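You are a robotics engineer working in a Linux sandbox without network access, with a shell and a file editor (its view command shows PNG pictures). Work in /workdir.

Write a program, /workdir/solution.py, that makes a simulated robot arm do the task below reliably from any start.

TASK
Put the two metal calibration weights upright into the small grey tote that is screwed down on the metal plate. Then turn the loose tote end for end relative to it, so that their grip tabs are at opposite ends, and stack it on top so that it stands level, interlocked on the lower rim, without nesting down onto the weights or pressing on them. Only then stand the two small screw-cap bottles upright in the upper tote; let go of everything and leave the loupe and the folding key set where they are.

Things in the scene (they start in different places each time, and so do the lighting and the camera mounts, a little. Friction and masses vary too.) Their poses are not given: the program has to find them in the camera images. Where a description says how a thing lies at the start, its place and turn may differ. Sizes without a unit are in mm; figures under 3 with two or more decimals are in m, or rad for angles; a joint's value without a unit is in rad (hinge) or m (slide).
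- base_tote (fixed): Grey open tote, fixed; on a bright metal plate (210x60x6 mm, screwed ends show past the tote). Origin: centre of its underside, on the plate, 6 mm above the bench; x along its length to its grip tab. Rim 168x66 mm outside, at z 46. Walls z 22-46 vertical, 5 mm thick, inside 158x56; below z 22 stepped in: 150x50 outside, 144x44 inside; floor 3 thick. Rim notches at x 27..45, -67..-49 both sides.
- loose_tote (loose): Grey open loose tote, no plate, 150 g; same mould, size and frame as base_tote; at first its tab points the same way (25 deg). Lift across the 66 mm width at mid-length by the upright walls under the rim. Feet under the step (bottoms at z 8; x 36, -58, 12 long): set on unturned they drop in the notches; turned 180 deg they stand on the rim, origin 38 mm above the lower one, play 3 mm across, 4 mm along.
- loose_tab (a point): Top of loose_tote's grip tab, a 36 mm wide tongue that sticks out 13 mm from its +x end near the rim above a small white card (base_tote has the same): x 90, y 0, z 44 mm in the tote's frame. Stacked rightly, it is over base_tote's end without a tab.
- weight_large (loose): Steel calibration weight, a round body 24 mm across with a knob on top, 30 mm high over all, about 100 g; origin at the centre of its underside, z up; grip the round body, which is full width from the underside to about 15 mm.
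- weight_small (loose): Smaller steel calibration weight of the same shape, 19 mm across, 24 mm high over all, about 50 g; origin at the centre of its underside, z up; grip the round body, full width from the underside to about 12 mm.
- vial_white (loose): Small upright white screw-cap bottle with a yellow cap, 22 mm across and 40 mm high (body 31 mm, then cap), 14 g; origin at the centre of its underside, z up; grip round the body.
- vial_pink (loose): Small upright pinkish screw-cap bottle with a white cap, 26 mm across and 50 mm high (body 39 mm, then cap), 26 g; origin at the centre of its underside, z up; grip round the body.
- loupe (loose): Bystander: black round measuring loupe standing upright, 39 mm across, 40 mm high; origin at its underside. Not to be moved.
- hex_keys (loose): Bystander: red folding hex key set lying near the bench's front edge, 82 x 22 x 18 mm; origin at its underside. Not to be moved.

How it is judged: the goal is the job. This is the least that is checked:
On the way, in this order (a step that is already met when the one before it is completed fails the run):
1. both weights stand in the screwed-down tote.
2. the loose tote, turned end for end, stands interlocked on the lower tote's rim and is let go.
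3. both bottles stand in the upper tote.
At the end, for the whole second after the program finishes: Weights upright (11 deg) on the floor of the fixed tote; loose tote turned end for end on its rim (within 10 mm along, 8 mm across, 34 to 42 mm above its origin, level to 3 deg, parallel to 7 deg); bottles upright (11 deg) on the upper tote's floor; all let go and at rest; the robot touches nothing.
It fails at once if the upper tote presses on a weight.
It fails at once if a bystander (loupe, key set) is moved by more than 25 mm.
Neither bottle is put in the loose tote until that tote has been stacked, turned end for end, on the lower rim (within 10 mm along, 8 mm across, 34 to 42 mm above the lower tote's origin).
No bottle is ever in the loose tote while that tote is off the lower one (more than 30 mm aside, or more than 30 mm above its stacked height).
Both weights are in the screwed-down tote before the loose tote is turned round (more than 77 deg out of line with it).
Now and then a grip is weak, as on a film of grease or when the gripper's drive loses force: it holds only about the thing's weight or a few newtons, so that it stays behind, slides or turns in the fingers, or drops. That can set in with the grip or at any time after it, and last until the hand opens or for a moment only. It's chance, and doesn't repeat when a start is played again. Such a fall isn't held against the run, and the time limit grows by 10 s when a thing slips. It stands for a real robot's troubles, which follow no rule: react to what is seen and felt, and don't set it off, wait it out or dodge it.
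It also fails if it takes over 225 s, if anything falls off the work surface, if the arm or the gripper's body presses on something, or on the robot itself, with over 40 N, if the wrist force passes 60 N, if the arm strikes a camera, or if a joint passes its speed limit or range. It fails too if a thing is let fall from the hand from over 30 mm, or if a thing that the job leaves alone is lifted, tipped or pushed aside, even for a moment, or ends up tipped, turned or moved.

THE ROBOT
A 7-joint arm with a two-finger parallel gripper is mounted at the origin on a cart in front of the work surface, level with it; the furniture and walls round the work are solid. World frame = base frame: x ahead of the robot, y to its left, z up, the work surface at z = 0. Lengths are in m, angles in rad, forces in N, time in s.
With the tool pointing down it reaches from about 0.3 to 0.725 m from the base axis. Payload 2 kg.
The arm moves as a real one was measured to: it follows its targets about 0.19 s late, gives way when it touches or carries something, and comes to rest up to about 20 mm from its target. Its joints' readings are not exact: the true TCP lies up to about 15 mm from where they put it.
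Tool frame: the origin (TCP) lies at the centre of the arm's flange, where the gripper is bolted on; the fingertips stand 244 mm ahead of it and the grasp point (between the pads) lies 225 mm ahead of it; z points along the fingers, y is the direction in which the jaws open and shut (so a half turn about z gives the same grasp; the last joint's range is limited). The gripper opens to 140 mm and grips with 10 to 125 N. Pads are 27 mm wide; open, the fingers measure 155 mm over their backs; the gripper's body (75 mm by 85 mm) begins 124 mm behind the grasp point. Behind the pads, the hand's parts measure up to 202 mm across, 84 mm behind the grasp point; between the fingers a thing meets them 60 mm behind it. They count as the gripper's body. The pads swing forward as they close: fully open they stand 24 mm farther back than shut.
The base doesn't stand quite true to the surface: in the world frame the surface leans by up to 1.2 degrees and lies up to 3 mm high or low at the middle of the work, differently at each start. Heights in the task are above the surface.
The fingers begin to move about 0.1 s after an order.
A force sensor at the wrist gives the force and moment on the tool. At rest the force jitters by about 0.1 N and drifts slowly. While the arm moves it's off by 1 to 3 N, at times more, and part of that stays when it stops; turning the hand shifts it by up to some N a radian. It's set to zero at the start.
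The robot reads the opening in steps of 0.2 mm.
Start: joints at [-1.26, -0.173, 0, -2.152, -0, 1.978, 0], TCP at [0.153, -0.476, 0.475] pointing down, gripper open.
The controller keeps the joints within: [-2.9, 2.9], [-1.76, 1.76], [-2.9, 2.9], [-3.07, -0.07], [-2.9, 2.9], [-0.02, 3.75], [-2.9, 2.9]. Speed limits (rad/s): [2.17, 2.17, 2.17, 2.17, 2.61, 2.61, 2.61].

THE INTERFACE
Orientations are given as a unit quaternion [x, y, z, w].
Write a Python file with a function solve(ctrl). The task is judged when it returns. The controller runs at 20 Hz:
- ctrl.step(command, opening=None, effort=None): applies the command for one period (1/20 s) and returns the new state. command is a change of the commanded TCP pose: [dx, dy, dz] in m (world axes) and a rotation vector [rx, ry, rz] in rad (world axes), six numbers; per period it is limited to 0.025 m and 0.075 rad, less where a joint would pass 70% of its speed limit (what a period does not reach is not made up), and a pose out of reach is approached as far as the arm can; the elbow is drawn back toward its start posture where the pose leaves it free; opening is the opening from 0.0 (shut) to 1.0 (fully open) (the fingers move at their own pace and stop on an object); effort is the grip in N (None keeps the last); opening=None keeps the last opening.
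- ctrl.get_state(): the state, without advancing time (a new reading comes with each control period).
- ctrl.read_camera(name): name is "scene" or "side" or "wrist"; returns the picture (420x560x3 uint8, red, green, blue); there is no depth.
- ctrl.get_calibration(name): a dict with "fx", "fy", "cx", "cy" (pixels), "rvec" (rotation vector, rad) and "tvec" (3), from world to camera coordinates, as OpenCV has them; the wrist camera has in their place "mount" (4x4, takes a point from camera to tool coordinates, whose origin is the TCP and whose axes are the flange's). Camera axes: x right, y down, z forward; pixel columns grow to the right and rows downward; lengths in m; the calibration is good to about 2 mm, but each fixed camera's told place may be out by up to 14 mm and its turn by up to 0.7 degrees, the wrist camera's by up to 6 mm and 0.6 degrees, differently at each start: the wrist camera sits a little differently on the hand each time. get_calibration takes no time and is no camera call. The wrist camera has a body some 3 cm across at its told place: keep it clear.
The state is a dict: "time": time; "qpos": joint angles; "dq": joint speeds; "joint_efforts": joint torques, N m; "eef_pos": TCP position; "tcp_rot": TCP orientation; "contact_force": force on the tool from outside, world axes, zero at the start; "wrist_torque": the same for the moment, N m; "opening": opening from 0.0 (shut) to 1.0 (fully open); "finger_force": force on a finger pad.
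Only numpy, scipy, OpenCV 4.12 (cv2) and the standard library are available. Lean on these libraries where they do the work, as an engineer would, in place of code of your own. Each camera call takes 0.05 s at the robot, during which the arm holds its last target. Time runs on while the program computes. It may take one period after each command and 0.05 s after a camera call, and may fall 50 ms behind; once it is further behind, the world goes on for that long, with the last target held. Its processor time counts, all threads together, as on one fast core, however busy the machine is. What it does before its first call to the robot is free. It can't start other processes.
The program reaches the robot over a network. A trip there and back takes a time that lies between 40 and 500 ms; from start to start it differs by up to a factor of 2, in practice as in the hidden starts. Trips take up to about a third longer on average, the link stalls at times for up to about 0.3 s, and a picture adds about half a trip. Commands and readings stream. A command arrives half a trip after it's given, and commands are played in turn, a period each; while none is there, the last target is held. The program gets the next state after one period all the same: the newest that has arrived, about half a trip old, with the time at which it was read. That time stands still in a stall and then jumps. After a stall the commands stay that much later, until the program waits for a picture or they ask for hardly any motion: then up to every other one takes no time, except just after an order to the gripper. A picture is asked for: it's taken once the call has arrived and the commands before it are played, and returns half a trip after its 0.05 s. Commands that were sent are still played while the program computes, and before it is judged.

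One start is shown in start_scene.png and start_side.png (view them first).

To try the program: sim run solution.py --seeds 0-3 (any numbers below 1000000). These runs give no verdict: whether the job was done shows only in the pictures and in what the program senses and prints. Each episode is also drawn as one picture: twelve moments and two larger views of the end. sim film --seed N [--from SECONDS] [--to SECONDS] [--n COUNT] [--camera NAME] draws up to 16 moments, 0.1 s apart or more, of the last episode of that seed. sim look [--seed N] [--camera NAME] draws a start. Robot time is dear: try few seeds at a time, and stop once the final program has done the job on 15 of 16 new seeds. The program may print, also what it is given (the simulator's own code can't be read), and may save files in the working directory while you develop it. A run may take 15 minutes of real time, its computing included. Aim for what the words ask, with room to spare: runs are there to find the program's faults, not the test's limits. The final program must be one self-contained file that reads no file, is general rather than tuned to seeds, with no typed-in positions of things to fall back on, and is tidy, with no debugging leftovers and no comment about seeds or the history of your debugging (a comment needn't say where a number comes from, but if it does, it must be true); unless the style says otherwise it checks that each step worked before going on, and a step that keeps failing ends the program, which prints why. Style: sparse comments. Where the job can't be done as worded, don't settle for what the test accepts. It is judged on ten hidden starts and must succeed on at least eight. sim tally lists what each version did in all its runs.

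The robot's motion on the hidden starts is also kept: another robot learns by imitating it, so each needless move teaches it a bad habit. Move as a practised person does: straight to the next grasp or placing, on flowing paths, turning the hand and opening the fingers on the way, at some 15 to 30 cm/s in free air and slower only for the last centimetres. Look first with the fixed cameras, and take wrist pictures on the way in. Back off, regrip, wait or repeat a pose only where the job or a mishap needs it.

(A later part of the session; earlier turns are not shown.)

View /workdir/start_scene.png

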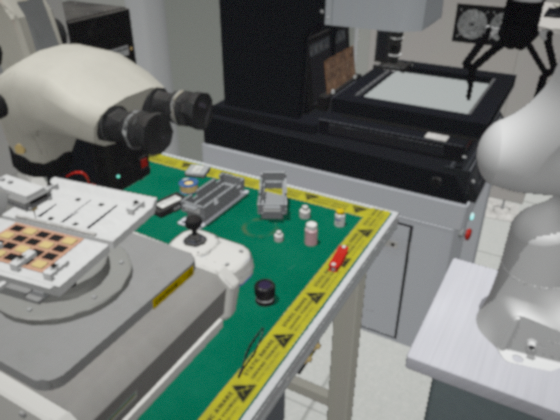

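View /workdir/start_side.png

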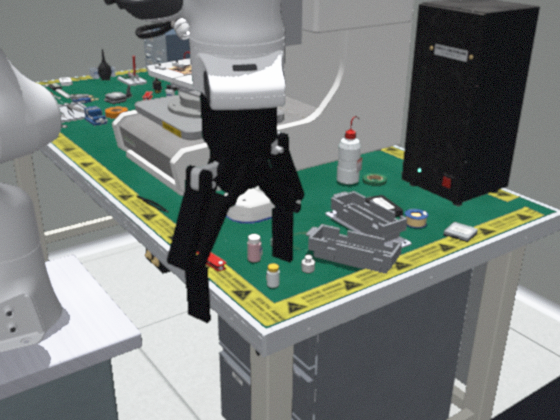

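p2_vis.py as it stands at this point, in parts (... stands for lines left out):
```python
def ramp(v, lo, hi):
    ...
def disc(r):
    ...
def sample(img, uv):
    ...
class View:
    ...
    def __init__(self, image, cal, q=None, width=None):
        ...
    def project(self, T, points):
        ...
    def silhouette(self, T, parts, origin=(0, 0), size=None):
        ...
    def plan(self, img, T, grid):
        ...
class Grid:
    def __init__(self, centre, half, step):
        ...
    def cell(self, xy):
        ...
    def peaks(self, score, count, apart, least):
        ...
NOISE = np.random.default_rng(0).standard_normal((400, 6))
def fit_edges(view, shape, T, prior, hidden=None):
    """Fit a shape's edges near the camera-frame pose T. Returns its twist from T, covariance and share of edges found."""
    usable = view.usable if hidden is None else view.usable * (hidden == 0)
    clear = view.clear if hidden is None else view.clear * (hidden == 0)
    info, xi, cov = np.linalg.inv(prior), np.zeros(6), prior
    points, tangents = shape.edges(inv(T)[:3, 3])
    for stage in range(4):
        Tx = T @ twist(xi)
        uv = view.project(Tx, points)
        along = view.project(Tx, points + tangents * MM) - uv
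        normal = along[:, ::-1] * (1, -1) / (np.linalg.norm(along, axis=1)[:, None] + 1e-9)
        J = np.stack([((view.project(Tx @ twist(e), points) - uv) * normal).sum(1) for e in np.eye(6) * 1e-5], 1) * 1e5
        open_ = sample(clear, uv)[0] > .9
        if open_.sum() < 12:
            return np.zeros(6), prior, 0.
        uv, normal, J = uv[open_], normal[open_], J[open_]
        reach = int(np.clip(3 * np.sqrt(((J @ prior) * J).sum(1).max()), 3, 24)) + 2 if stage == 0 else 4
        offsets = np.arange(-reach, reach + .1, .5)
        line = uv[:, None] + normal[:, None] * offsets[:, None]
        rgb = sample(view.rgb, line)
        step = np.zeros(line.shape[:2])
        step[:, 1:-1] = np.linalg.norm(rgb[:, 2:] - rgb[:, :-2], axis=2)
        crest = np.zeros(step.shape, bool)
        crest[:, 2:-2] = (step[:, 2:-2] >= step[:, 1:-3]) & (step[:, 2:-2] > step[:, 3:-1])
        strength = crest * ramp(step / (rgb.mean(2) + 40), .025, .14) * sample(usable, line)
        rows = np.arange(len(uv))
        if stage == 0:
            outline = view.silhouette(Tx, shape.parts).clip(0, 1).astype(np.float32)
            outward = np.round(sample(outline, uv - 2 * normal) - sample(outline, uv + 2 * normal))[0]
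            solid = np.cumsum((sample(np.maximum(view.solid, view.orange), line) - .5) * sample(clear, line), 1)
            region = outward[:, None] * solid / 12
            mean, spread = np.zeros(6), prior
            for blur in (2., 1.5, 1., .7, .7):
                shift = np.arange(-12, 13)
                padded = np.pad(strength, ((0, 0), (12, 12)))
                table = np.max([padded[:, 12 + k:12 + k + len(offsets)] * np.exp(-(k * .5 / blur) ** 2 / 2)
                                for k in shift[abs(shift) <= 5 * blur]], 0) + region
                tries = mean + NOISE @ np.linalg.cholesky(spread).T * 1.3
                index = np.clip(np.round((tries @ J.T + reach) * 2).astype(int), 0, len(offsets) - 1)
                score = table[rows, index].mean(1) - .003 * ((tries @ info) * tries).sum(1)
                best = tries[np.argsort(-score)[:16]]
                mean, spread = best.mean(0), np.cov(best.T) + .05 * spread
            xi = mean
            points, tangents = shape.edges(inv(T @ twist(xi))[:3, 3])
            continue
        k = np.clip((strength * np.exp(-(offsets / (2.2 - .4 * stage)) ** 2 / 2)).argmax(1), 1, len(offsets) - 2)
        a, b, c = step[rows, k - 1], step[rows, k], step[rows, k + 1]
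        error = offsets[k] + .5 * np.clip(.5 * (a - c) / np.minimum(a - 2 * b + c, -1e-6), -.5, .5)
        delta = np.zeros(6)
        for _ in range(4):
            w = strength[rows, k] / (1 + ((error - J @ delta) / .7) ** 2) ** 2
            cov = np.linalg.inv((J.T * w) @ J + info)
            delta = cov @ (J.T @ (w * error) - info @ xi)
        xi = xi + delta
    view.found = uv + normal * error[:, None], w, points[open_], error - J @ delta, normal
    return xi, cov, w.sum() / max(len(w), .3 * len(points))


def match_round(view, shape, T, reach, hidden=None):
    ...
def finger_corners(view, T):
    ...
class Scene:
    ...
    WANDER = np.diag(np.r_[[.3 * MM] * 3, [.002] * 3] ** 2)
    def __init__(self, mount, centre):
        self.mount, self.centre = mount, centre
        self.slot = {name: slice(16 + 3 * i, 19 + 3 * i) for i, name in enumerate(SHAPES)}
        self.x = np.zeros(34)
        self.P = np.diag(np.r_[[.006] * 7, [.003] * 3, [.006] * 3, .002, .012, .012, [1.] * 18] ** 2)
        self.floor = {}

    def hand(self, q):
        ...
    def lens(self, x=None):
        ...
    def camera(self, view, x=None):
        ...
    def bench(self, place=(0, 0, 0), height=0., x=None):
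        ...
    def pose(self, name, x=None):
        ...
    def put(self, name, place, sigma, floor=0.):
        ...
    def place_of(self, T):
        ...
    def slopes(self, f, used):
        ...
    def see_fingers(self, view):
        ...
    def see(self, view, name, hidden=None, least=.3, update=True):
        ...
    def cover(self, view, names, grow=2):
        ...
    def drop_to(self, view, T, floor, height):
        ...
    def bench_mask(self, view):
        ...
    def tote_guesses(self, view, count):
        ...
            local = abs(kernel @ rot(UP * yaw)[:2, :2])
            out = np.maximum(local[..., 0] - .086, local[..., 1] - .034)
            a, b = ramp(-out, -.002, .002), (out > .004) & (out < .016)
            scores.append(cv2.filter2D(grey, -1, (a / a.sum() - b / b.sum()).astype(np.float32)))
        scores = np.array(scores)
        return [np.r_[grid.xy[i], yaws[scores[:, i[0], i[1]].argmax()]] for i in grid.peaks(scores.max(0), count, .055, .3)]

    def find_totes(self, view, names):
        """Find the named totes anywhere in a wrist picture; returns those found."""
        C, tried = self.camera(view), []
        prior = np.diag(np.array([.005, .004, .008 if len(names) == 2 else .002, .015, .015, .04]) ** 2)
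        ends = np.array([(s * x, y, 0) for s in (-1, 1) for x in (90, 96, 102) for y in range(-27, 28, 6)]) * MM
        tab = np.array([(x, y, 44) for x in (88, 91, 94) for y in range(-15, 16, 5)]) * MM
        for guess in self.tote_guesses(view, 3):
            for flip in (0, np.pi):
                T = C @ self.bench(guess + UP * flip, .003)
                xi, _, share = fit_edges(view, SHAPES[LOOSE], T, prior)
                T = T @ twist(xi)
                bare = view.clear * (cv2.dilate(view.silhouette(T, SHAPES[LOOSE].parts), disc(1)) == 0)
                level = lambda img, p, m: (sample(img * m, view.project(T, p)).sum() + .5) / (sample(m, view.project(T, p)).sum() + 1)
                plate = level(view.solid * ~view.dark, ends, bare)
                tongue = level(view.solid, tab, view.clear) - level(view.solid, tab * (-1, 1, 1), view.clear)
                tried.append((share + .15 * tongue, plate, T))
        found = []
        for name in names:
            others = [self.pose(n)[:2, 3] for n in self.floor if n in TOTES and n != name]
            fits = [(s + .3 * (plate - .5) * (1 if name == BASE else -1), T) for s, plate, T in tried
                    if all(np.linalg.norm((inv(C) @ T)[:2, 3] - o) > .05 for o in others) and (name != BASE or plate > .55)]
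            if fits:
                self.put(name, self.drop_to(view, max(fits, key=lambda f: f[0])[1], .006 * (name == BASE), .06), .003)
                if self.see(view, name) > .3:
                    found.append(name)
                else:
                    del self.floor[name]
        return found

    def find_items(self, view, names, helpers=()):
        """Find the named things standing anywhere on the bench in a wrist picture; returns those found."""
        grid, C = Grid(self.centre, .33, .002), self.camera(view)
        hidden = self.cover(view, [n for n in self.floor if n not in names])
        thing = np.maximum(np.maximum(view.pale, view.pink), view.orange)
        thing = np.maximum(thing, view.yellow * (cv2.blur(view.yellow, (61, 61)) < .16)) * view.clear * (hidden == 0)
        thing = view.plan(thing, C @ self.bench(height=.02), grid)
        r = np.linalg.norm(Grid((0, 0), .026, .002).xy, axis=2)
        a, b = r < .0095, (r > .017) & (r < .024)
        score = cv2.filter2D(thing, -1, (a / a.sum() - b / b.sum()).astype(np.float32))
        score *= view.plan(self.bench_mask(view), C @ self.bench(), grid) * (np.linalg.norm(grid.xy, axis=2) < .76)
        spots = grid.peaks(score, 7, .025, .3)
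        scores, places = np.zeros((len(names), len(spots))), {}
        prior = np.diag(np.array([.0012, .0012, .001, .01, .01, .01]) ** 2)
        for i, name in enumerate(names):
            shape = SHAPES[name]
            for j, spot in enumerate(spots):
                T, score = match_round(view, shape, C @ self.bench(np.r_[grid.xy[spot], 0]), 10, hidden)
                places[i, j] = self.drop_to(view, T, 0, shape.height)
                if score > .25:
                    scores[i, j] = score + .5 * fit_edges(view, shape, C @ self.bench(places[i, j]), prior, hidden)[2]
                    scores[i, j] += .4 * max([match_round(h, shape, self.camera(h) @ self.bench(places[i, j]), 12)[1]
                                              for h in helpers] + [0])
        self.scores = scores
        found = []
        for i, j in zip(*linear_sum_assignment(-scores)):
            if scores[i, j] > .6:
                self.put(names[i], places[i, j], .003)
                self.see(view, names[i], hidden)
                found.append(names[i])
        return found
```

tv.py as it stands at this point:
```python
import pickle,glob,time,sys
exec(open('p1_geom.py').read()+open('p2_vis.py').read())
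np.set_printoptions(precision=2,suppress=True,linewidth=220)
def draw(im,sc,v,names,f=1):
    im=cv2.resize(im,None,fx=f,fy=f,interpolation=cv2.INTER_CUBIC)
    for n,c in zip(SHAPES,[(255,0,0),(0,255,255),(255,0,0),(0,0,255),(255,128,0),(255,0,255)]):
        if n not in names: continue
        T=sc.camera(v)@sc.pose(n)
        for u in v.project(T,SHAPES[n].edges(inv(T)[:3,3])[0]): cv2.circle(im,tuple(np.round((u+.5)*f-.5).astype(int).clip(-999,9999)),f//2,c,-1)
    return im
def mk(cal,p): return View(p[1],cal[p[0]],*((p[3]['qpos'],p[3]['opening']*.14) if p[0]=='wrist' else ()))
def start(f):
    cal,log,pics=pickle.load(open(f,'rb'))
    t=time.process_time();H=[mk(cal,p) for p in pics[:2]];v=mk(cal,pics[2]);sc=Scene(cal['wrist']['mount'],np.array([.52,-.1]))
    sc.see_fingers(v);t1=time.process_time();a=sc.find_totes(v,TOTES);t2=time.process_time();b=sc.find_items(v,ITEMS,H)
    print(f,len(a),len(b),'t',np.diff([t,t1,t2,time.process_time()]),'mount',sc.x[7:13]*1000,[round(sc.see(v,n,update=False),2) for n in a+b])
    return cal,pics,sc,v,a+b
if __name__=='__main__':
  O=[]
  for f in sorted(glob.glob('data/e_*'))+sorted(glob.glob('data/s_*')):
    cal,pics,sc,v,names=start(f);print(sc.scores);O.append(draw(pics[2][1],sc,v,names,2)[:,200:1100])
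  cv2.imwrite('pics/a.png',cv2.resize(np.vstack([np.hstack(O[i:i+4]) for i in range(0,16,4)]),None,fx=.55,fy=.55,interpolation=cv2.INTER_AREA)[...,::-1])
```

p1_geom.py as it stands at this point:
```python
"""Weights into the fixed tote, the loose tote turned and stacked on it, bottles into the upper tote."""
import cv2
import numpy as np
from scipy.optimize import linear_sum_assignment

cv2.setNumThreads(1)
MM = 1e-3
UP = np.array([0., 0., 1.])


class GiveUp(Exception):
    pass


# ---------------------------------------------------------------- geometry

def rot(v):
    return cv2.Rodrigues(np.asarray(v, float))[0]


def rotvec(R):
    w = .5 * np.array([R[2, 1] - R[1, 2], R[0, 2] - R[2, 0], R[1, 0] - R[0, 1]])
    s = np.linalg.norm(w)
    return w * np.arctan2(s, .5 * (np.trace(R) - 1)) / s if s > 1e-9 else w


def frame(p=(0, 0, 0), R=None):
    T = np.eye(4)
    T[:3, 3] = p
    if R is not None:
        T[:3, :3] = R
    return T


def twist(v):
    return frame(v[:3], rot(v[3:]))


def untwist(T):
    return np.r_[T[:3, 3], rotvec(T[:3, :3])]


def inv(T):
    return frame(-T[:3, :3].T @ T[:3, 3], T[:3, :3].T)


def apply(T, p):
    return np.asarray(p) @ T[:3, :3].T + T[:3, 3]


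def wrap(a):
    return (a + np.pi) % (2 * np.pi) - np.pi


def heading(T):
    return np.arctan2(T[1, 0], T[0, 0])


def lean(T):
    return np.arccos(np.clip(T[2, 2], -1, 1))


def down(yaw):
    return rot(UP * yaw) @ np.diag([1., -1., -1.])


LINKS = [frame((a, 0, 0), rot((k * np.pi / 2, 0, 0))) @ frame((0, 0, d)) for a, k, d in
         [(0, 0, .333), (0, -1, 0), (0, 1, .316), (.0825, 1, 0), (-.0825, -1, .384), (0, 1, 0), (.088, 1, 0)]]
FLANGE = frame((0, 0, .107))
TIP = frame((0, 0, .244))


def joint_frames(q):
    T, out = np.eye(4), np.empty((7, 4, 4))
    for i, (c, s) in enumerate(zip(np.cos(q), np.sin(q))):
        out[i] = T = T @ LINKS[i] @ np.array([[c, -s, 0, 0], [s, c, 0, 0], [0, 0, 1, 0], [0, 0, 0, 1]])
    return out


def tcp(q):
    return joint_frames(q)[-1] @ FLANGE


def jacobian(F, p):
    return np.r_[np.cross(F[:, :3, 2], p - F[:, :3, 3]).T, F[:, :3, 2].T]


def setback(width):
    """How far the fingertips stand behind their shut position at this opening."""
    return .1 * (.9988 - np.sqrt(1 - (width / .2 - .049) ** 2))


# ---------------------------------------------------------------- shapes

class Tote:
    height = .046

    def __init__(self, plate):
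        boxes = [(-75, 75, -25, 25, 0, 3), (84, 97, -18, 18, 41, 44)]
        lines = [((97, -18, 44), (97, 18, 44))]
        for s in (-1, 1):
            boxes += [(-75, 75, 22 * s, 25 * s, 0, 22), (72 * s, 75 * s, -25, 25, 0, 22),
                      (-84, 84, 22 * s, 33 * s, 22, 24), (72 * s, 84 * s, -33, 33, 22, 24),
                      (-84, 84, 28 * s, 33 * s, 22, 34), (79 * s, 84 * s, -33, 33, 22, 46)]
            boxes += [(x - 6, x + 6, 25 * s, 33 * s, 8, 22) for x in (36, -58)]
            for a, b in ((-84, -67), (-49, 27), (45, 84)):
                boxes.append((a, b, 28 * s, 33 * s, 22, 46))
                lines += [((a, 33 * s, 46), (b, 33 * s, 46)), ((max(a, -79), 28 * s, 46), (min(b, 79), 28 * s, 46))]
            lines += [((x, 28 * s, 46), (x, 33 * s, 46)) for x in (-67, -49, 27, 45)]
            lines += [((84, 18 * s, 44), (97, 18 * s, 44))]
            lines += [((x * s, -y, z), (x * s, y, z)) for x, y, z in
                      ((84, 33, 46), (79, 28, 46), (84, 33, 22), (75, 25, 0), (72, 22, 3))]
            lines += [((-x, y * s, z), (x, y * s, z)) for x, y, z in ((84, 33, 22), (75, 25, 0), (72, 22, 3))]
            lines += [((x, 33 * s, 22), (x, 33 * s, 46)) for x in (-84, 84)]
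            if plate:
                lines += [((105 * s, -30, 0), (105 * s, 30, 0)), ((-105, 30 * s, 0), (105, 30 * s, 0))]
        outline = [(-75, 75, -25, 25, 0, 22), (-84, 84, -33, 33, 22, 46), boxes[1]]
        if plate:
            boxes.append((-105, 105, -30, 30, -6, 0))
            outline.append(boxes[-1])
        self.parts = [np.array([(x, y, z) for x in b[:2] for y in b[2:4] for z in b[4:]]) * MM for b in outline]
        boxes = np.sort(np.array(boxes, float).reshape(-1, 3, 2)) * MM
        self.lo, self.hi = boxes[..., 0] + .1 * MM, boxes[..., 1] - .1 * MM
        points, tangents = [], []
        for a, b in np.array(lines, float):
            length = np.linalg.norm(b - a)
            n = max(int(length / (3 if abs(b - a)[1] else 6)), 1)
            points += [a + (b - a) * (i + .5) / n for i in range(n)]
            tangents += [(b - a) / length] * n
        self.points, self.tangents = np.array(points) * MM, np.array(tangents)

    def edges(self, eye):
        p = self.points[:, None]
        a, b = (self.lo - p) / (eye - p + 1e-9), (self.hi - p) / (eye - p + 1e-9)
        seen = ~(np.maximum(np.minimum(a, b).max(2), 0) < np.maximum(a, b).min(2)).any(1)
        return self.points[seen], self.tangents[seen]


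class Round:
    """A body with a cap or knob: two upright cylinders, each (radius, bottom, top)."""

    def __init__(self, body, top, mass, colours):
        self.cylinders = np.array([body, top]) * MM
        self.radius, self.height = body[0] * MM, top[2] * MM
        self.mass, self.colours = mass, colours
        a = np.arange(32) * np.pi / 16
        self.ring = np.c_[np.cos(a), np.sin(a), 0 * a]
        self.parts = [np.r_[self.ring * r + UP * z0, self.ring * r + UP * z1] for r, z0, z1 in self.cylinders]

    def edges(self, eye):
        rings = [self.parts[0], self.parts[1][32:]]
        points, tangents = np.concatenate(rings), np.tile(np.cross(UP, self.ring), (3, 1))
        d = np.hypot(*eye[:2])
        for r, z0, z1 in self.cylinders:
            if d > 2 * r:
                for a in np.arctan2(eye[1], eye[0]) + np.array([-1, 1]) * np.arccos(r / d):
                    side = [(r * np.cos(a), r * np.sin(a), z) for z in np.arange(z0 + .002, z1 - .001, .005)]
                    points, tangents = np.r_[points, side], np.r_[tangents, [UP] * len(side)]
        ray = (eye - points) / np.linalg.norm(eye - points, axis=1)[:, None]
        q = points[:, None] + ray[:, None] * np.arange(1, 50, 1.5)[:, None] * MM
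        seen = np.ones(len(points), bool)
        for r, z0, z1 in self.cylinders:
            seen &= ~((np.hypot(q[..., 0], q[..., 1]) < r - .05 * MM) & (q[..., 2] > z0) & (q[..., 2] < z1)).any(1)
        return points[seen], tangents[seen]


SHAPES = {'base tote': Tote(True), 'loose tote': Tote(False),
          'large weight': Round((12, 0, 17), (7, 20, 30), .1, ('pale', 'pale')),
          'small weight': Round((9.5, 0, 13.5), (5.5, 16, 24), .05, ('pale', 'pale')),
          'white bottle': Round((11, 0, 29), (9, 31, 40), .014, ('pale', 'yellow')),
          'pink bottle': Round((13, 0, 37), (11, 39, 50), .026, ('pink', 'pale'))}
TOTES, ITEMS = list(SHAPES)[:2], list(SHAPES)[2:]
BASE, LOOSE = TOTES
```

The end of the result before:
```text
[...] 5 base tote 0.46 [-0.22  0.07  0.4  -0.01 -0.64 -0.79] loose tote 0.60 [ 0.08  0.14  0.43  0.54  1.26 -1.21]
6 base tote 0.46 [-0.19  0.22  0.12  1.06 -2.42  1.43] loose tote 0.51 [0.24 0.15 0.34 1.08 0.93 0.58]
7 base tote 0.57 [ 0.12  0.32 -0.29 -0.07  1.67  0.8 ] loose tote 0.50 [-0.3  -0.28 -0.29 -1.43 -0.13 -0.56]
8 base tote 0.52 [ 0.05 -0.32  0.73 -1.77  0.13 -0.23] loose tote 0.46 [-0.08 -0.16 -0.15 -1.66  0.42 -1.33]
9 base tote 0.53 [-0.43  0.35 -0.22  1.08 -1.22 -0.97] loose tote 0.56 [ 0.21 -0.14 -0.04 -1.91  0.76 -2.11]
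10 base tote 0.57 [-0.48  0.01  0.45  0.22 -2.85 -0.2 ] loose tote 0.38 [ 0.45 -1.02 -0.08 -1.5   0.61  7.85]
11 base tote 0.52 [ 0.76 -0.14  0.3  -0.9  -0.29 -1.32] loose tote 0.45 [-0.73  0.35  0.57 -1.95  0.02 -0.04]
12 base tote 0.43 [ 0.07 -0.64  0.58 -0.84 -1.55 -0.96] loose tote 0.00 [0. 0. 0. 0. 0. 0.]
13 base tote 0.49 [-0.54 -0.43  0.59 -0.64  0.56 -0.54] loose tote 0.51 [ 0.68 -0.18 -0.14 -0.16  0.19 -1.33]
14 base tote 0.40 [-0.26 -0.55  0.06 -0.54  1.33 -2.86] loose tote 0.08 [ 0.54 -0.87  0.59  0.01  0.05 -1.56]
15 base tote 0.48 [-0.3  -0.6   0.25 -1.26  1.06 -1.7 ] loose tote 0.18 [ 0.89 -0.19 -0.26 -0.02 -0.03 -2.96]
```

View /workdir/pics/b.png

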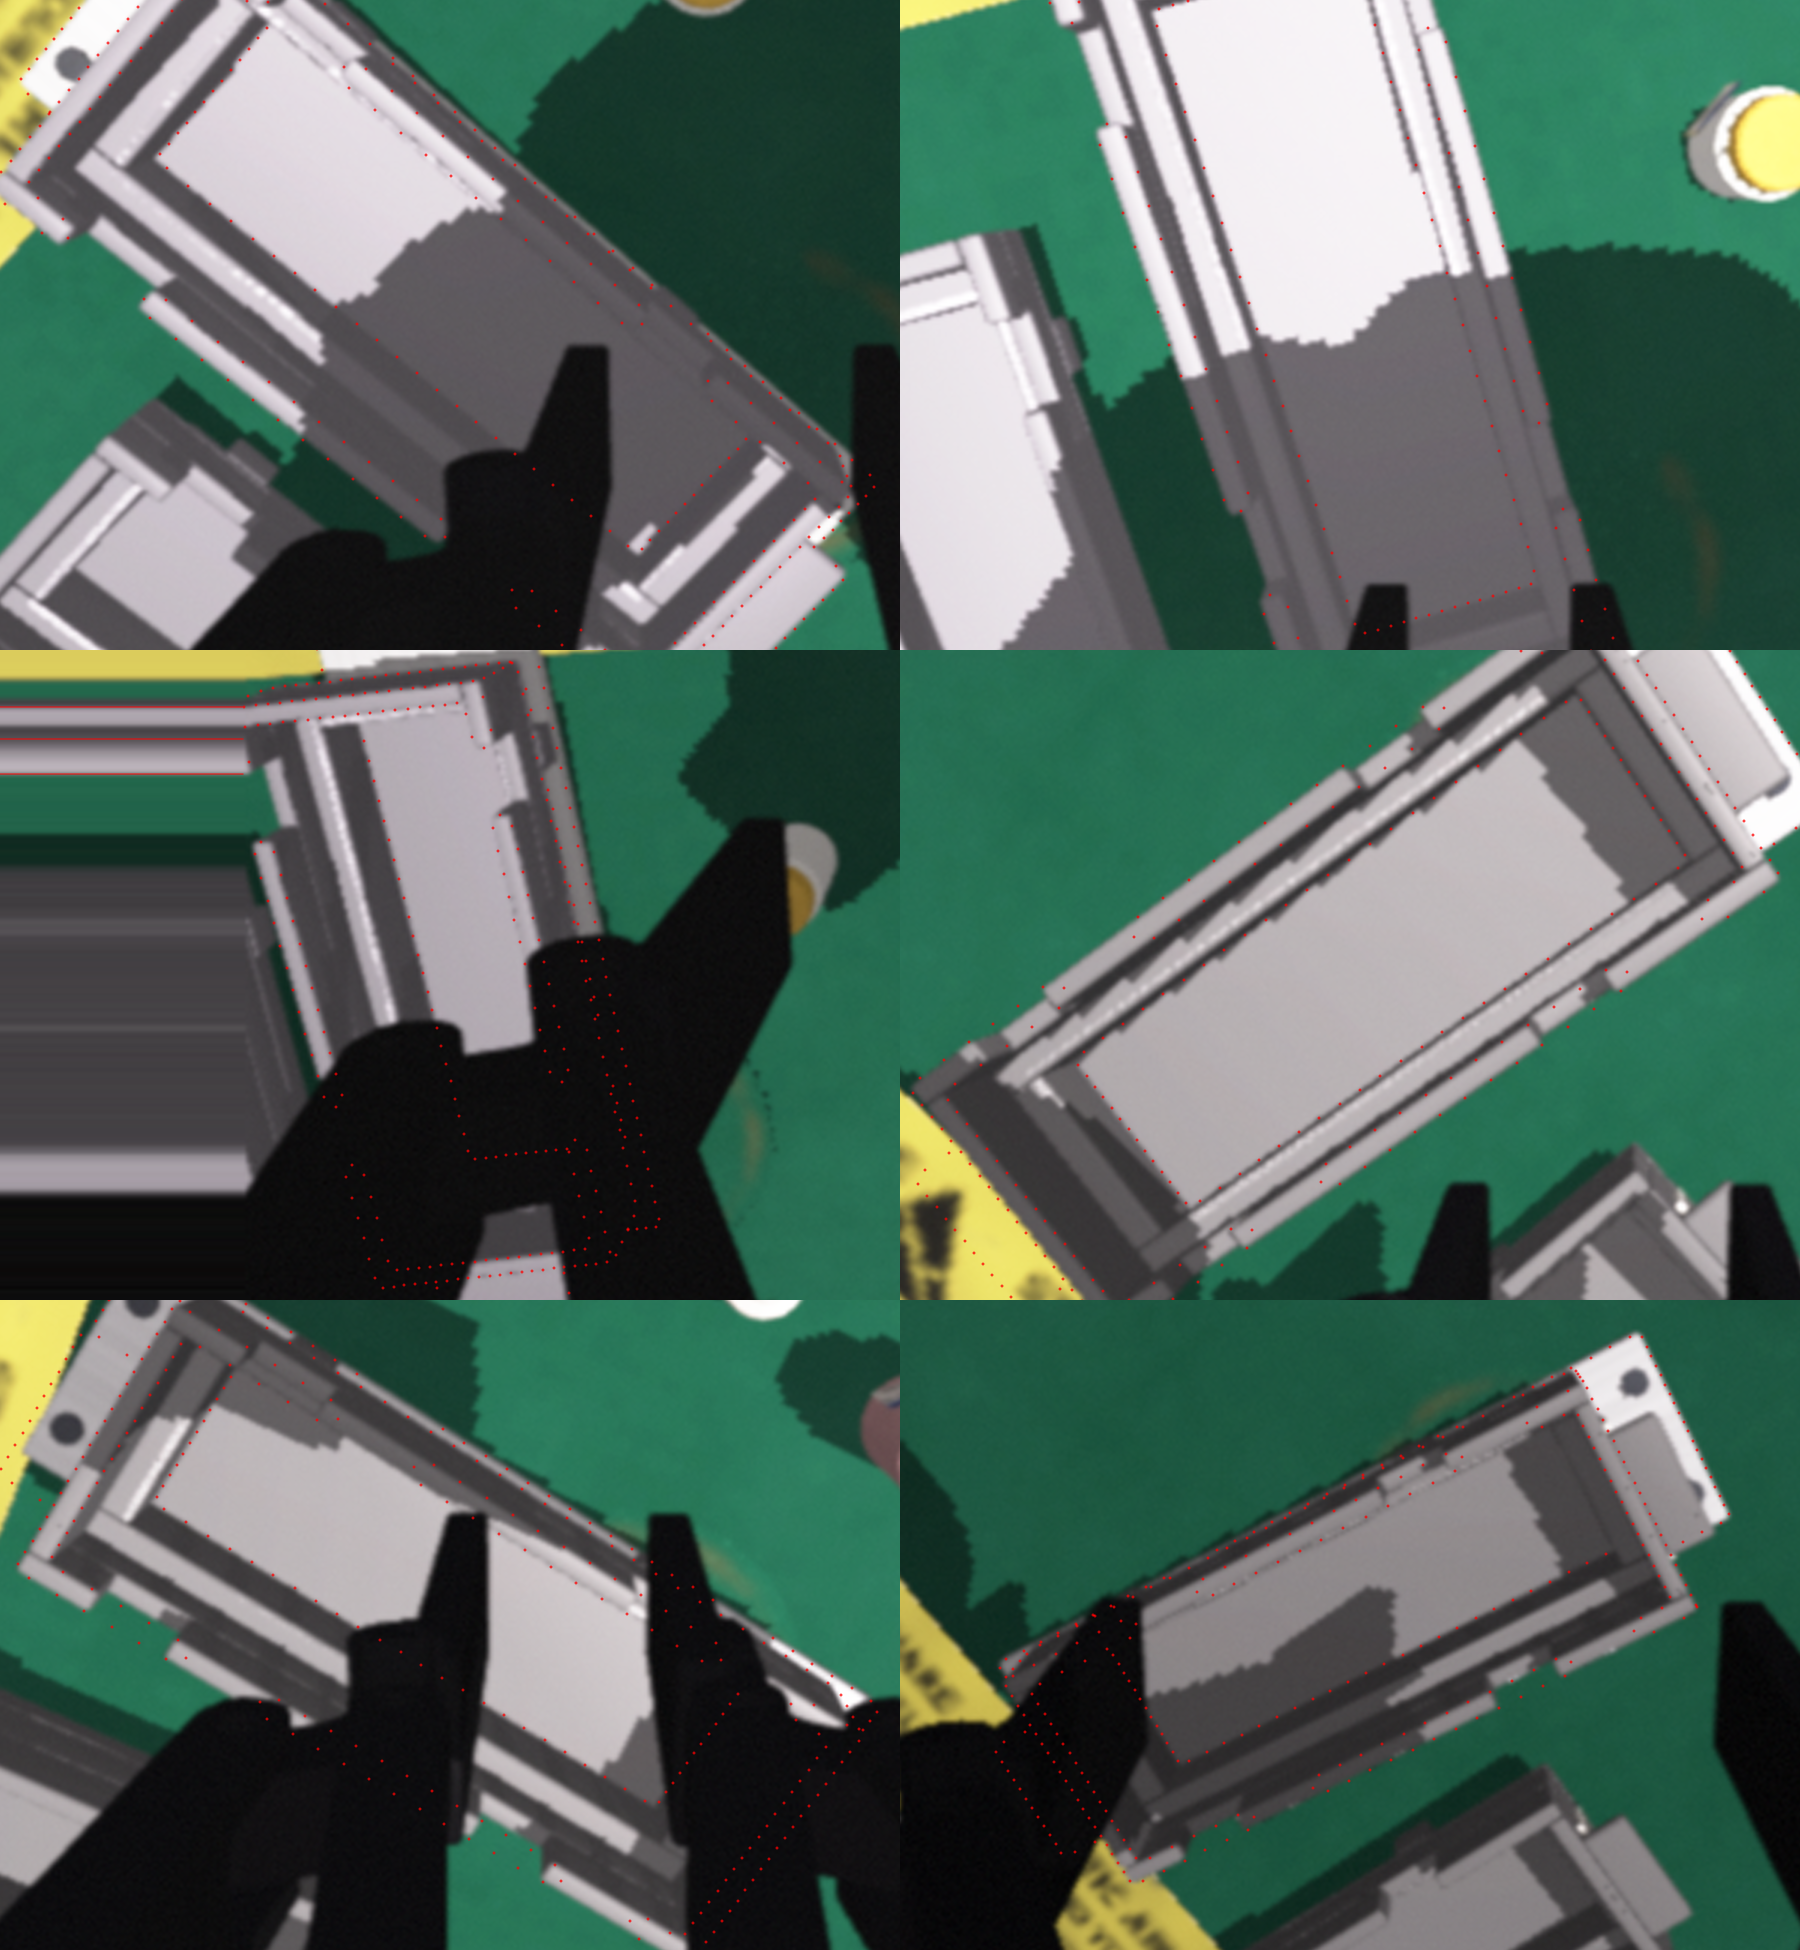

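```bash
cd /workdir; python3 - <<'E'
s=open('p2_vis.py').read()
s=s.replace("""            outline = view.silhouette(Tx, shape.parts).clip(0, 1).astype(np.float32)
""","""            outline = view.silhouette(Tx, shape.parts).clip(0, 1).astype(np.float32)
""")
a=s.index("    def find_totes");b=s.index("    def find_items")
s=s[:a]+'''    def see_tote(self, view, name, hidden=None):
        """Like see, and also weighs up which end has the tab."""
        share = self.see(view, name, hidden)
        if share > .3:
            T, near = self.camera(view) @ self.pose(name), self.WANDER * 4
            fits = [fit_edges(view, SHAPES[name], T @ turn, near, hidden)[2] for turn in (np.eye(4), HALF_TURN)]
            self.tab[name] += fits[0] - fits[1]
            if self.tab[name] < 0:
                self.tab[name] *= -1
                self.x[self.slot[name].stop - 1] += np.pi
        return share

    def find_totes(self, view, names):
        """Find the named totes anywhere in a wrist picture; returns those found."""
        C, tried = self.camera(view), []
        prior = np.diag(np.array([.005, .004, .006 if len(names) == 2 else .002, .012, .012, .04]) ** 2)
        ends = np.array([(s * x, y, 0) for s in (-1, 1) for x in (89, 95, 101) for y in range(-27, 28, 6)]) * MM
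        for guess in self.tote_guesses(view, 3):
            for name in names:
                for flip in (0, np.pi):
                    T = C @ self.bench(guess + UP * flip, .006 * (name == BASE))
                    xi, _, share = fit_edges(view, SHAPES[name], T, prior)
                    T = T @ twist(xi)
                    bare = view.clear * (cv2.dilate(view.silhouette(T, SHAPES[LOOSE].parts), disc(1)) == 0)
                    spots = view.project(T, ends)
                    plate = (sample(view.pale * bare, spots).sum() + .5) / (sample(bare, spots).sum() + 1)
                    share += .15 * (plate - .5) * (1 if name == BASE else -1)
                    tried.append((share, name, self.drop_to(view, T, .006 * (name == BASE), .06)))
        found = []
        for share, name, place in sorted(tried, key=lambda t: -t[0]):
            if share > .35 and name not in found and all(np.linalg.norm(place[:2] - self.x[self.slot[n]][:2]) > .05
                                                         for n in self.floor if n in TOTES and n != name):
                self.put(name, place, .003)
                self.tab[name] = 0
                self.see_tote(view, name)
                found.append(name)
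        return found

'''+s[b:]
s=s.replace("self.floor = {}","self.floor, self.tab = {}, {}").replace("[.006] * 7,","[.008] * 7,")
open('p2_vis.py','w').write(s)
s=open('p1_geom.py').read()
s=s.replace("TIP = frame((0, 0, .244))","TIP = frame((0, 0, .244))\nHALF_TURN = frame(R=rot(UP * np.pi))")
open('p1_geom.py','w').write(s)
s=open('tv.py').read()
s=s.replace("[round(sc.see(v,n,update=False),2) for n in a+b]","np.array([sc.see(v,n,update=False) for n in a+b]),a,np.array(list(sc.tab.values()))")
open('tv.py','w').write(s)
E
cat > tv4.py <<'E'
from tv import *
import collections,copy
R=collections.defaultdict(list)
G={'ledge y22':lambda z:[((-70,s*22,z),(70,s*22,z)) for s in(-1,1)],'ledge x72':lambda z:[((s*72,-20,z),(s*72,20,z)) for s in(-1,1)],
'ledge y28':lambda z:[((-70,s*28,z),(70,s*28,z)) for s in(-1,1)],'ledge x79':lambda z:[((s*79,-20,z),(s*79,20,z)) for s in(-1,1)],
'notch':lambda z:[((a,s*y,z),(b,s*y,z)) for s in(-1,1) for a,b in((-66,-50),(28,44)) for y in (28,33)],'y33':lambda z:[((-40,s*33,z),(20,s*33,z)) for s in(-1,1)],
'y25':lambda z:[((-70,s*25,z),(70,s*25,z)) for s in(-1,1)],'y30':lambda z:[((-100,s*30,z),(100,s*30,z)) for s in(-1,1)],'x105':lambda z:[((s*105,-28,z),(s*105,28,z)) for s in(-1,1)]}
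for f in sorted(glob.glob('data/e_*')):
    cal,pics,sc,v,names=start(f)
    V=[mk(cal,p) for p in pics[2:] if p[0]=='wrist']
    for v in V:
        sc.see_fingers(v)
        for n in names: (sc.see_tote if n in TOTES else sc.see)(v,n)
    print(sc.tab,'x',sc.x[:16]*1000)
    for v in V:
      for n in TOTES:
        T=sc.camera(v)@sc.pose(n);xi,cov,sh=fit_edges(v,SHAPES[n],T,np.diag(np.array([.002,.002,.002,.004,.004,.01])**2));T=T@twist(xi)
        if sh<.45: continue
        gx=cv2.Sobel(v.rgb,-1,1,0);gy=cv2.Sobel(v.rgb,-1,0,1);g=np.minimum(np.sqrt((gx**2+gy**2).sum(2))/(v.rgb.mean(2)+40),3)
        for k,fn in G.items():
            for z in range(-8,44):
                s=copy.copy(SHAPES[n]);s.points=np.concatenate([np.linspace(a,b,12) for a,b in fn(z)])*MM;s.tangents=s.points
                P=s.edges(inv(T)[:3,3])[0]
                if len(P): uv=v.project(T,P);R[k,n,z]+=list(sample(g,uv)[0][sample(v.clear,uv)[0]>.9])
for k in G:
  for n in TOTES: print(k,n,' '.join('%d:%.1f'%(z,np.mean(R[k,n,z])) for z in range(-8,44) if len(R[k,n,z])>30 and (z<10 if k in('y25','y30','x105') else z>15)))
E
export OMP_NUM_THREADS=1 OPENBLAS_NUM_THREADS=1; python3 tv.py | grep data| cut -c25-; python3 tv4.py
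```

```text
 2 4 t [0.04 0.34 0.27] mount [-0.9  -3.31  2.6   2.12  0.21  3.64] [0.52 0.55 0.39 0.56 0.58 0.72] ['loose tote', 'base tote'] [0.12 0.09]
 2 4 t [0.03 0.35 0.27] mount [ 2.68 -2.73  4.05  0.79  4.53  0.83] [0.58 0.47 0.48 0.56 0.67 0.67] ['loose tote', 'base tote'] [0.1  0.08]
 2 4 t [0.03 0.33 0.27] mount [ 0.15 -0.04  4.55  3.2   1.71  1.75] [0.59 0.59 0.47 0.51 0.57 0.57] ['loose tote', 'base tote'] [0.09 0.07]
 2 4 t [0.03 0.39 0.31] mount [-0.73 -3.57 -0.04  3.09 -1.18 -5.63] [0.63 0.56 0.43 0.5  0.49 0.71] ['base tote', 'loose tote'] [0.07 0.09]
 2 4 t [0.02 0.34 0.3 ] mount [-0.03  1.07 -2.16 -4.57  1.85  7.6 ] [0.65 0.58 0.42 0.46 0.59 0.69] ['base tote', 'loose tote'] [0.09 0.1 ]
 2 4 t [0.02 0.32 0.28] mount [-1.33 -1.92  6.08 -0.71  0.23  4.41] [0.59 0.65 0.43 0.52 0.63 0.74] ['loose tote', 'base tote'] [0.09 0.09]
 2 4 t [0.02 0.34 0.27] mount [-0.98  3.98  0.56 -2.37 -1.24 -3.83] [0.65 0.63 0.43 0.44 0.68 0.64] ['loose tote', 'base tote'] [0.1  0.08]
 2 4 t [0.03 0.37 0.31] mount [ 1.84 -0.69  3.52  2.1  -0.18  5.4 ] [0.58 0.58 0.56 0.53 0.55 0.65] ['loose tote', 'base tote'] [0.13 0.1 ]
 2 4 t [0.03 0.38 0.29] mount [ 2.97 -2.91 -2.34  0.05  4.12  3.71] [0.58 0.61 0.55 0.45 0.55 0.66] ['loose tote', 'base tote'] [0.11 0.09]
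 2 4 t [0.02 0.34 0.31] mount [-1.96 -3.57 -1.54  3.51 -0.49 -1.46] [0.67 0.59 0.55 0.61 0.57 0.69] ['loose tote', 'base tote'] [0.14 0.06]
 2 4 t [0.02 0.39 0.3 ] mount [-0.72  0.57  3.28 -2.89  1.76  0.45] [0.61 0.59 0.52 0.61 0.49 0.58] ['loose tote', 'base tote'] [0.09 0.07]
 2 4 t [0.03 0.34 0.27] mount [ 1.41 -1.95  3.08  0.92  2.05 -6.15] [0.63 0.61 0.43 0.56 0.56 0.71] ['base tote', 'loose tote'] [0.1  0.09]
 1 4 t [0.03 0.31 0.34] mount [ 0.56  0.58  5.93  0.51  2.65 -0.93] [0.6  0.55 0.51 0.65 0.73] ['loose tote'] [0.1]
 2 4 t [0.02 0.38 0.29] mount [-0.51  1.17  3.4  -2.16 -0.41  0.23] [0.58 0.57 0.62 0.39 0.59 0.7 ] ['loose tote', 'base tote'] [0.09 0.1 ]
 1 4 t [0.02 0.31 0.31] mount [-1.48 -2.24  2.33  2.68  2.63  2.09] [0.7  0.43 0.45 0.6  0.59] ['loose tote'] [0.08]
 2 4 t [0.02 0.37 0.28] mount [ 4.4  -0.82  2.9   1.57  3.12 -0.92] [0.6  0.71 0.4  0.42 0.71 0.7 ] ['loose tote', 'base tote'] [0.12 0.11]
data/e_1799219471096.pkl 2 4 t [0.04 0.35 0.27] mount [-0.9  -3.31  2.6   2.12  0.21  3.64] [0.52 0.55 0.39 0.56 0.58 0.72] ['loose tote', 'base tote'] [0.12 0.09]
{'loose tote': np.float64(0.4742701836826007), 'base tote': np.float64(0.5132383462116827)} x [-13.12   1.99  -4.49  -2.38  10.5    0.85 -11.44  -2.86  -2.97   2.84   3.94   8.7    3.25   5.69  11.39   1.63]
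data/e_1799219472910.pkl 2 4 t [0.03 0.35 0.28] mount [ 2.68 -2.73  4.05  0.79  4.53  0.83] [0.58 0.47 0.48 0.56 0.67 0.67] ['loose tote', 'base tote'] [0.1  0.08]
{'loose tote': np.float64(0.7590699266000029), 'base tote': np.float64(0.3777334984046695)} x [ -5.48   3.28  -3.77  -0.42   9.31  -1.46 -11.17   3.66  -2.01   2.09   4.05   3.66   3.49   3.86  -7.95  -6.16]
data/e_1799219659633.pkl 2 4 t [0.03 0.35 0.28] mount [ 0.15 -0.04  4.55  3.2   1.71  1.75] [0.59 0.59 0.47 0.51 0.57 0.57] ['loose tote', 'base tote'] [0.09 0.07]
{'loose tote': np.float64(0.8354926399958238), 'base tote': np.float64(0.9422810863275237)} x [-16.66  -2.91   2.21  -8.18  15.48   0.81 -17.47  -0.85   0.09   4.43   4.05   5.74   1.18   0.79  31.74   3.83]
data/e_1799219661572.pkl 2 4 t [0.02 0.36 0.29] mount [-0.73 -3.57 -0.04  3.09 -1.18 -5.63] [0.63 0.56 0.43 0.5  0.49 0.71] ['base tote', 'loose tote'] [0.07 0.09]
{'base tote': np.float64(1.2161368873659946), 'loose tote': np.float64(1.2990957499250682)} x [-13.47   4.14   1.08  -5.35  12.95   0.74 -13.88  -0.84  -3.4    0.16   3.36  -1.17  -5.64  -0.57   8.97   9.75]
ledge y22 base tote 16:0.9 17:1.1 18:1.3 19:1.6 20:2.0 21:2.2 22:2.2 23:2.0 24:1.5 25:1.2 26:1.1 27:1.0 28:0.9 29:0.9 30:0.9 31:0.9 32:0.9 33:0.9 34:0.9 35:0.9 36:0.9 37:0.9 38:0.9 39:0.8 40:0.7 41:0.7 42:0.6 43:0.6
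ledge y22 loose tote 16:0.6 17:0.9 18:1.4 19:1.9 20:2.4 21:2.5 22:2.5 23:2.1 24:1.4 25:1.0 26:0.8 27:0.7 28:0.7 29:0.7 30:0.8 31:0.9 32:0.9 33:0.9 34:0.9 35:0.9 36:0.9 37:0.8 38:0.8 39:0.7 40:0.7 41:0.7 42:0.6 43:0.6
ledge x72 base tote 16:0.9 17:1.1 18:1.3 19:1.6 20:1.8 21:1.9 22:1.8 23:1.7 24:1.5 25:1.3 26:1.2 27:1.1 28:1.0 29:0.9 30:0.8 31:0.7 32:0.6 33:0.6 34:0.5 35:0.5 36:0.5 37:0.5 38:0.5 39:0.5 40:0.6 41:0.6 42:0.6 43:0.6
ledge x72 loose tote 16:1.0 17:1.2 18:1.4 19:1.7 20:1.9 21:2.1 22:1.9 23:1.7 24:1.3 25:1.1 26:1.0 27:0.9 28:0.8 29:0.8 30:0.7 31:0.8 32:0.8 33:0.8 34:0.8 35:0.8 36:0.7 37:0.7 38:0.7 39:0.8 40:0.8 41:0.8 42:0.8 43:0.8
ledge y28 base tote 24:2.1 25:1.8 26:1.5 27:1.2 28:1.0 29:1.0 30:0.9 31:1.0 32:1.0 33:1.0 34:0.9 35:0.8 36:0.8 37:0.7 38:0.8 39:0.8 40:0.9 41:1.1 42:1.2 43:1.4
ledge y28 loose tote 24:2.0 25:1.5 26:1.0 27:0.7 28:0.5 29:0.5 30:0.6 31:0.7 32:0.8 33:0.8 34:0.7 35:0.7 36:0.6 37:0.5 38:0.5 39:0.6 40:0.6 41:0.8 42:1.0 43:1.3
ledge x79 base tote 24:1.7 25:1.7 26:1.5 27:1.4 28:1.2 29:1.0 30:0.9 31:0.7 32:0.6 33:0.6 34:0.5 35:0.5 36:0.5 37:0.6 38:0.6 39:0.7 40:0.9 41:1.1 42:1.3 43:1.5
ledge x79 loose tote 24:1.9 25:1.8 26:1.6 27:1.4 28:1.2 29:1.1 30:0.9 31:0.8 32:0.8 33:0.7 34:0.6 35:0.6 36:0.6 37:0.6 38:0.7 39:0.8 40:0.9 41:1.0 42:1.3 43:1.5
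notch base tote 16:1.0 17:1.0 18:1.0 19:0.9 20:0.9 21:0.9 22:1.0 23:1.0 24:1.6 25:1.4 26:1.1 27:0.9 28:0.8 29:1.0 30:1.3 31:1.7 32:1.9 33:2.0 34:1.8 35:1.5 36:1.3 37:1.1 38:1.0 39:0.9 40:0.9 41:0.9 42:0.9 43:0.9
notch loose tote 16:1.3 17:1.3 18:1.2 19:1.1 20:1.1 21:1.0 22:1.0 23:0.9 24:1.4 25:1.1 26:0.9 27:0.8 28:0.8 29:1.1 30:1.6 31:2.0 32:2.2 33:2.2 34:1.8 35:1.5 36:1.2 37:1.0 38:0.9 39:0.9 40:0.9 41:0.9 42:0.9 43:0.9
y33 base tote 16:0.8 17:0.8 18:1.0 19:1.2 20:1.5 21:1.7 22:1.8 23:1.8 24:1.7 25:1.4 26:1.1 27:0.9 28:0.7 29:0.5 30:0.4 31:0.3 32:0.3 33:0.3 34:0.3 35:0.3 36:0.4 37:0.4 38:0.5 39:0.6 40:0.8 41:1.1 42:1.4 43:1.8
y33 loose tote 16:1.2 17:1.4 18:1.5 19:1.5 20:1.4 21:1.3 22:1.1 23:1.0 24:0.9 25:0.7 26:0.6 27:0.6 28:0.5 29:0.5 30:0.5 31:0.5 32:0.4 33:0.4 34:0.5 35:0.5 36:0.5 37:0.5 38:0.7 39:0.8 40:0.9 41:1.2 42:1.5 43:1.9
y25 base tote 0:2.0 1:2.2 2:2.2
y25 loose tote -8:0.7 -7:0.6 -6:0.5 -5:0.4 -4:0.5 -3:0.6 -2:0.9 -1:1.1 0:1.4 1:1.5 2:1.6 3:1.5 4:1.3 5:1.0
y30 base tote -8:1.6 -7:1.8 -6:2.1 -5:2.3 -4:2.4 -3:2.5 -2:2.4 -1:2.2 0:2.0 1:1.8 2:1.5 3:1.3 4:1.1 5:1.1 6:1.1 7:1.2 8:1.3 9:1.4
y30 loose tote -8:0.6 -7:0.6 -6:0.6 -5:0.7 -4:0.7 -3:0.7 -2:0.7 -1:0.6 0:0.6 1:0.6 2:0.6 3:0.6 4:0.6 5:0.7 6:0.7 7:0.7 8:0.8 9:0.8
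x105 base tote -2:2.7 -1:2.8 0:2.5 1:2.5 2:2.5 3:2.3 4:2.1 5:2.0 6:1.8 7:1.7 8:1.6 9:1.5
x105 loose tote -8:0.3 -7:0.4 -6:0.4 -5:0.4 -4:0.4 -3:0.4 -2:0.4 -1:0.4 0:0.3 1:0.3 2:0.2 3:0.2 4:0.2 5:0.2 6:0.2 7:0.2 8:0.2 9:0.1
```

```bash
cd /workdir; python3 - <<'E'
s=open('p1_geom.py').read()
s=s.replace("(-84, 84, 22 * s, 33 * s, 22, 24), (72 * s, 84 * s, -33, 33, 22, 24)","(-84, 84, 22 * s, 33 * s, 19, 22), (72 * s, 84 * s, -33, 33, 19, 22)")
s=s.replace("(-84, 84, 28 * s, 33 * s, 22, 34), (79 * s, 84 * s, -33, 33, 22, 46)","(-84, 84, 28 * s, 33 * s, 19, 32), (79 * s, 84 * s, -33, 33, 19, 46)")
a=s.index("            lines += [((x * s, -y, z)");b=s.index("        if plate:\n            boxes")
s=s[:a]+"""            lines += [((a, y * s, 32), (a + 18, y * s, 32)) for a in (-67, 27) for y in (28, 33)]
            lines += [((x * s, -y, z), (x * s, y, z)) for x, y, z in levels + [(84, 33, 46), (79, 28, 46)]]
            lines += [((-x, y * s, z), (x, y * s, z)) for x, y, z in levels]
            lines += [((x, 33 * s, 19), (x, 33 * s, 46)) for x in (-84, 84)]
        outline = [(-75, 75, -25, 25, 1, 22), (-84, 84, -33, 33, 19, 46), boxes[1]]
"""+s[b:]
s=s.replace("""44))]
        for s in (-1, 1):""","""44))]
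        levels = [(84, 33, 19), (75, 25, 1), (72, 22, 3), (72, 22, 22)] + [(105, 30, 0), (105, 30, -4)] * plate
        for s in (-1, 1):""").replace("(-105, 105, -30, 30, -6, 0)","(-105, 105, -30, 30, -4, 0)").replace("(3 if abs(b - a)[1] else 6)","(4 if abs(b - a)[1] else 7)")
s=s.replace("(12, 0, 17)","(12, 1, 17)").replace("(9.5, 0, 13.5)","(9.5, 1, 13.5)").replace("(11, 0, 29)","(11, 1.5, 30)").replace("(13, 0, 37)","(13, 1.5, 37.5)")
open('p1_geom.py','w').write(s)
s=open('p2_vis.py').read()
s=s.replace("self.x = np.zeros(34)","self.x = np.r_[0, .002, 0, -.004, .012, 0, -.013, np.zeros(27)]").replace("[.008] * 7,","[.006] * 7,")
s=s.replace("        found = []\n        for share","        self.tried = tried\n        found = []\n        for share")
open('p2_vis.py','w').write(s)
E
export OMP_NUM_THREADS=1 OPENBLAS_NUM_THREADS=1; python3 tv.py | grep data| cut -c25-; python3 -c "
from tv import *
for k in (8,10):
    cal,pics,sc,v,n=start(sorted(glob.glob('data/s_*'))[k]);print(np.array(sc.tote_guesses(v,5))*[1000,1000,57])
    for t in sc.tried: print(round(t[0],2),t[1],t[2]*[1000,1000,57])
"
```

```text
 2 4 t [0.04 0.39 0.31] mount [-0.62 -3.29  2.57  2.23 -1.02  3.75] [0.59 0.56 0.4  0.56 0.6  0.74] ['loose tote', 'base tote'] [0.13 0.09]
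 2 4 t [0.03 0.39 0.3 ] mount [ 3.11 -2.77  3.44  0.86  3.59  0.91] [0.59 0.51 0.49 0.58 0.65 0.71] ['loose tote', 'base tote'] [0.11 0.08]
 2 4 t [0.03 0.36 0.27] mount [0.35 0.06 4.5  3.72 0.87 1.81] [0.69 0.6  0.48 0.51 0.57 0.59] ['loose tote', 'base tote'] [0.12 0.07]
 2 4 t [0.03 0.38 0.3 ] mount [-0.47 -3.44 -0.1   3.78 -2.27 -5.61] [0.61 0.62 0.43 0.5  0.5  0.7 ] ['base tote', 'loose tote'] [0.08 0.11]
 2 4 t [0.03 0.34 0.29] mount [ 0.21  1.17 -2.18 -4.1   0.82  7.6 ] [0.64 0.57 0.43 0.44 0.59 0.68] ['loose tote', 'base tote'] [0.09 0.09]
 2 4 t [0.03 0.38 0.28] mount [-1.12 -1.86  6.05 -0.44 -0.69  4.37] [0.67 0.61 0.44 0.51 0.66 0.77] ['loose tote', 'base tote'] [0.14 0.09]
 2 4 t [0.03 0.35 0.32] mount [-0.75  4.06  0.51 -1.98 -2.21 -3.87] [0.67 0.62 0.43 0.44 0.68 0.65] ['loose tote', 'base tote'] [0.12 0.08]
 2 4 t [0.03 0.38 0.29] mount [ 2.06 -0.69  3.51  2.13 -1.13  5.38] [0.59 0.57 0.55 0.54 0.56 0.64] ['base tote', 'loose tote'] [0.1  0.11]
 2 4 t [0.03 0.36 0.25] mount [ 3.27 -2.88 -2.36  0.2   2.84  3.74] [0.63 0.61 0.56 0.43 0.54 0.67] ['loose tote', 'base tote'] [0.11 0.11]
 2 4 t [0.02 0.35 0.31] mount [-1.79 -3.5  -1.59  3.87 -1.25 -1.43] [0.74 0.58 0.56 0.59 0.56 0.71] ['loose tote', 'base tote'] [0.15 0.07]
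 2 4 t [0.02 0.4  0.28] mount [-0.39  0.19  2.94 -2.57  0.96  0.38] [0.62 0.6  0.51 0.6  0.48 0.59] ['loose tote', 'base tote'] [0.09 0.08]
 2 4 t [0.03 0.38 0.3 ] mount [ 1.64 -1.82  3.02  1.58  1.09 -6.12] [0.68 0.62 0.44 0.56 0.53 0.71] ['loose tote', 'base tote'] [0.11 0.1 ]
 1 4 t [0.03 0.31 0.28] mount [ 0.72  0.64  5.91  0.79  1.95 -0.88] [0.58 0.58 0.5  0.63 0.76] ['loose tote'] [0.09]
 2 4 t [0.03 0.36 0.28] mount [-0.18  0.55  3.53 -2.28 -1.1   0.11] [0.6  0.57 0.58 0.37 0.61 0.69] ['base tote', 'loose tote'] [0.09 0.06]
 1 4 t [0.03 0.35 0.31] mount [-1.1  -2.26  1.94  2.95  1.52  1.54] [0.66 0.43 0.43 0.57 0.65] ['loose tote'] [0.07]
 2 4 t [0.03 0.38 0.3 ] mount [ 4.42 -0.81  2.18  1.94  2.07 -0.69] [0.63 0.64 0.41 0.38 0.7  0.72] ['loose tote', 'base tote'] [0.11 0.11]
data/s_1799219833717.pkl 1 4 t [0.04 0.33 0.32] mount [ 0.72  0.64  5.91  0.79  1.95 -0.88] [0.58 0.58 0.5  0.63 0.76] ['loose tote'] [0.09]
[[ 480.   -104.    125.35]
 [ 448.    -60.    125.35]
 [ 508.   -148.    125.35]
 [ 680.   -104.     83.57]
 [ 568.    140.      5.97]]
0.41 base tote [ 476.92 -103.24  124.07]
0.44 base tote [ 476.86 -103.18  -55.12]
0.49 loose tote [ 477.84 -103.13  124.03]
0.64 loose tote [ 477.77 -103.09  -55.13]
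0.28 base tote [ 498.86 -134.46  124.08]
0.3 base tote [ 499.04 -134.54  -54.93]
0.26 loose tote [ 500.38 -134.91  124.09]
0.24 loose tote [ 500.5  -135.14  -55.  ]
0.25 base tote [455.47 -71.92 124.02]
0.19 base tote [457.89 -75.75 -54.85]
0.21 loose tote [457.95 -73.97 124.09]
0.28 loose tote [457.01 -72.58 -54.87]
data/s_1799219836114.pkl 1 4 t [0.03 0.33 0.3 ] mount [-1.1  -2.26  1.94  2.95  1.52  1.54] [0.66 0.43 0.43 0.57 0.65] ['loose tote'] [0.07]
[[ 504.   -144.    149.23]
 [ 460.   -116.    149.23]
 [ 548.   -172.    149.23]
 [ 692.    -76.     95.5 ]
 [ 568.    140.      5.97]]
0.27 base tote [ 507.61 -146.52  148.  ]
0.48 base tote [ 498.37 -140.82  -31.06]
0.62 loose tote [ 499.55 -141.28  148.02]
0.72 loose tote [ 499.6  -141.23  -31.04]
0.33 base tote [ 535.36 -163.28  148.03]
0.31 base tote [ 535.37 -163.37  -31.12]
0.17 loose tote [ 537.86 -164.57  148.09]
0.17 loose tote [ 537.87 -164.6   -30.96]
0.22 base tote [ 476.06 -127.38  148.1 ]
0.17 base tote [ 472.79 -125.39  -30.93]
0.26 loose tote [ 466.77 -121.54  148.12]
0.33 loose tote [ 471.44 -124.23  -31.  ]
```

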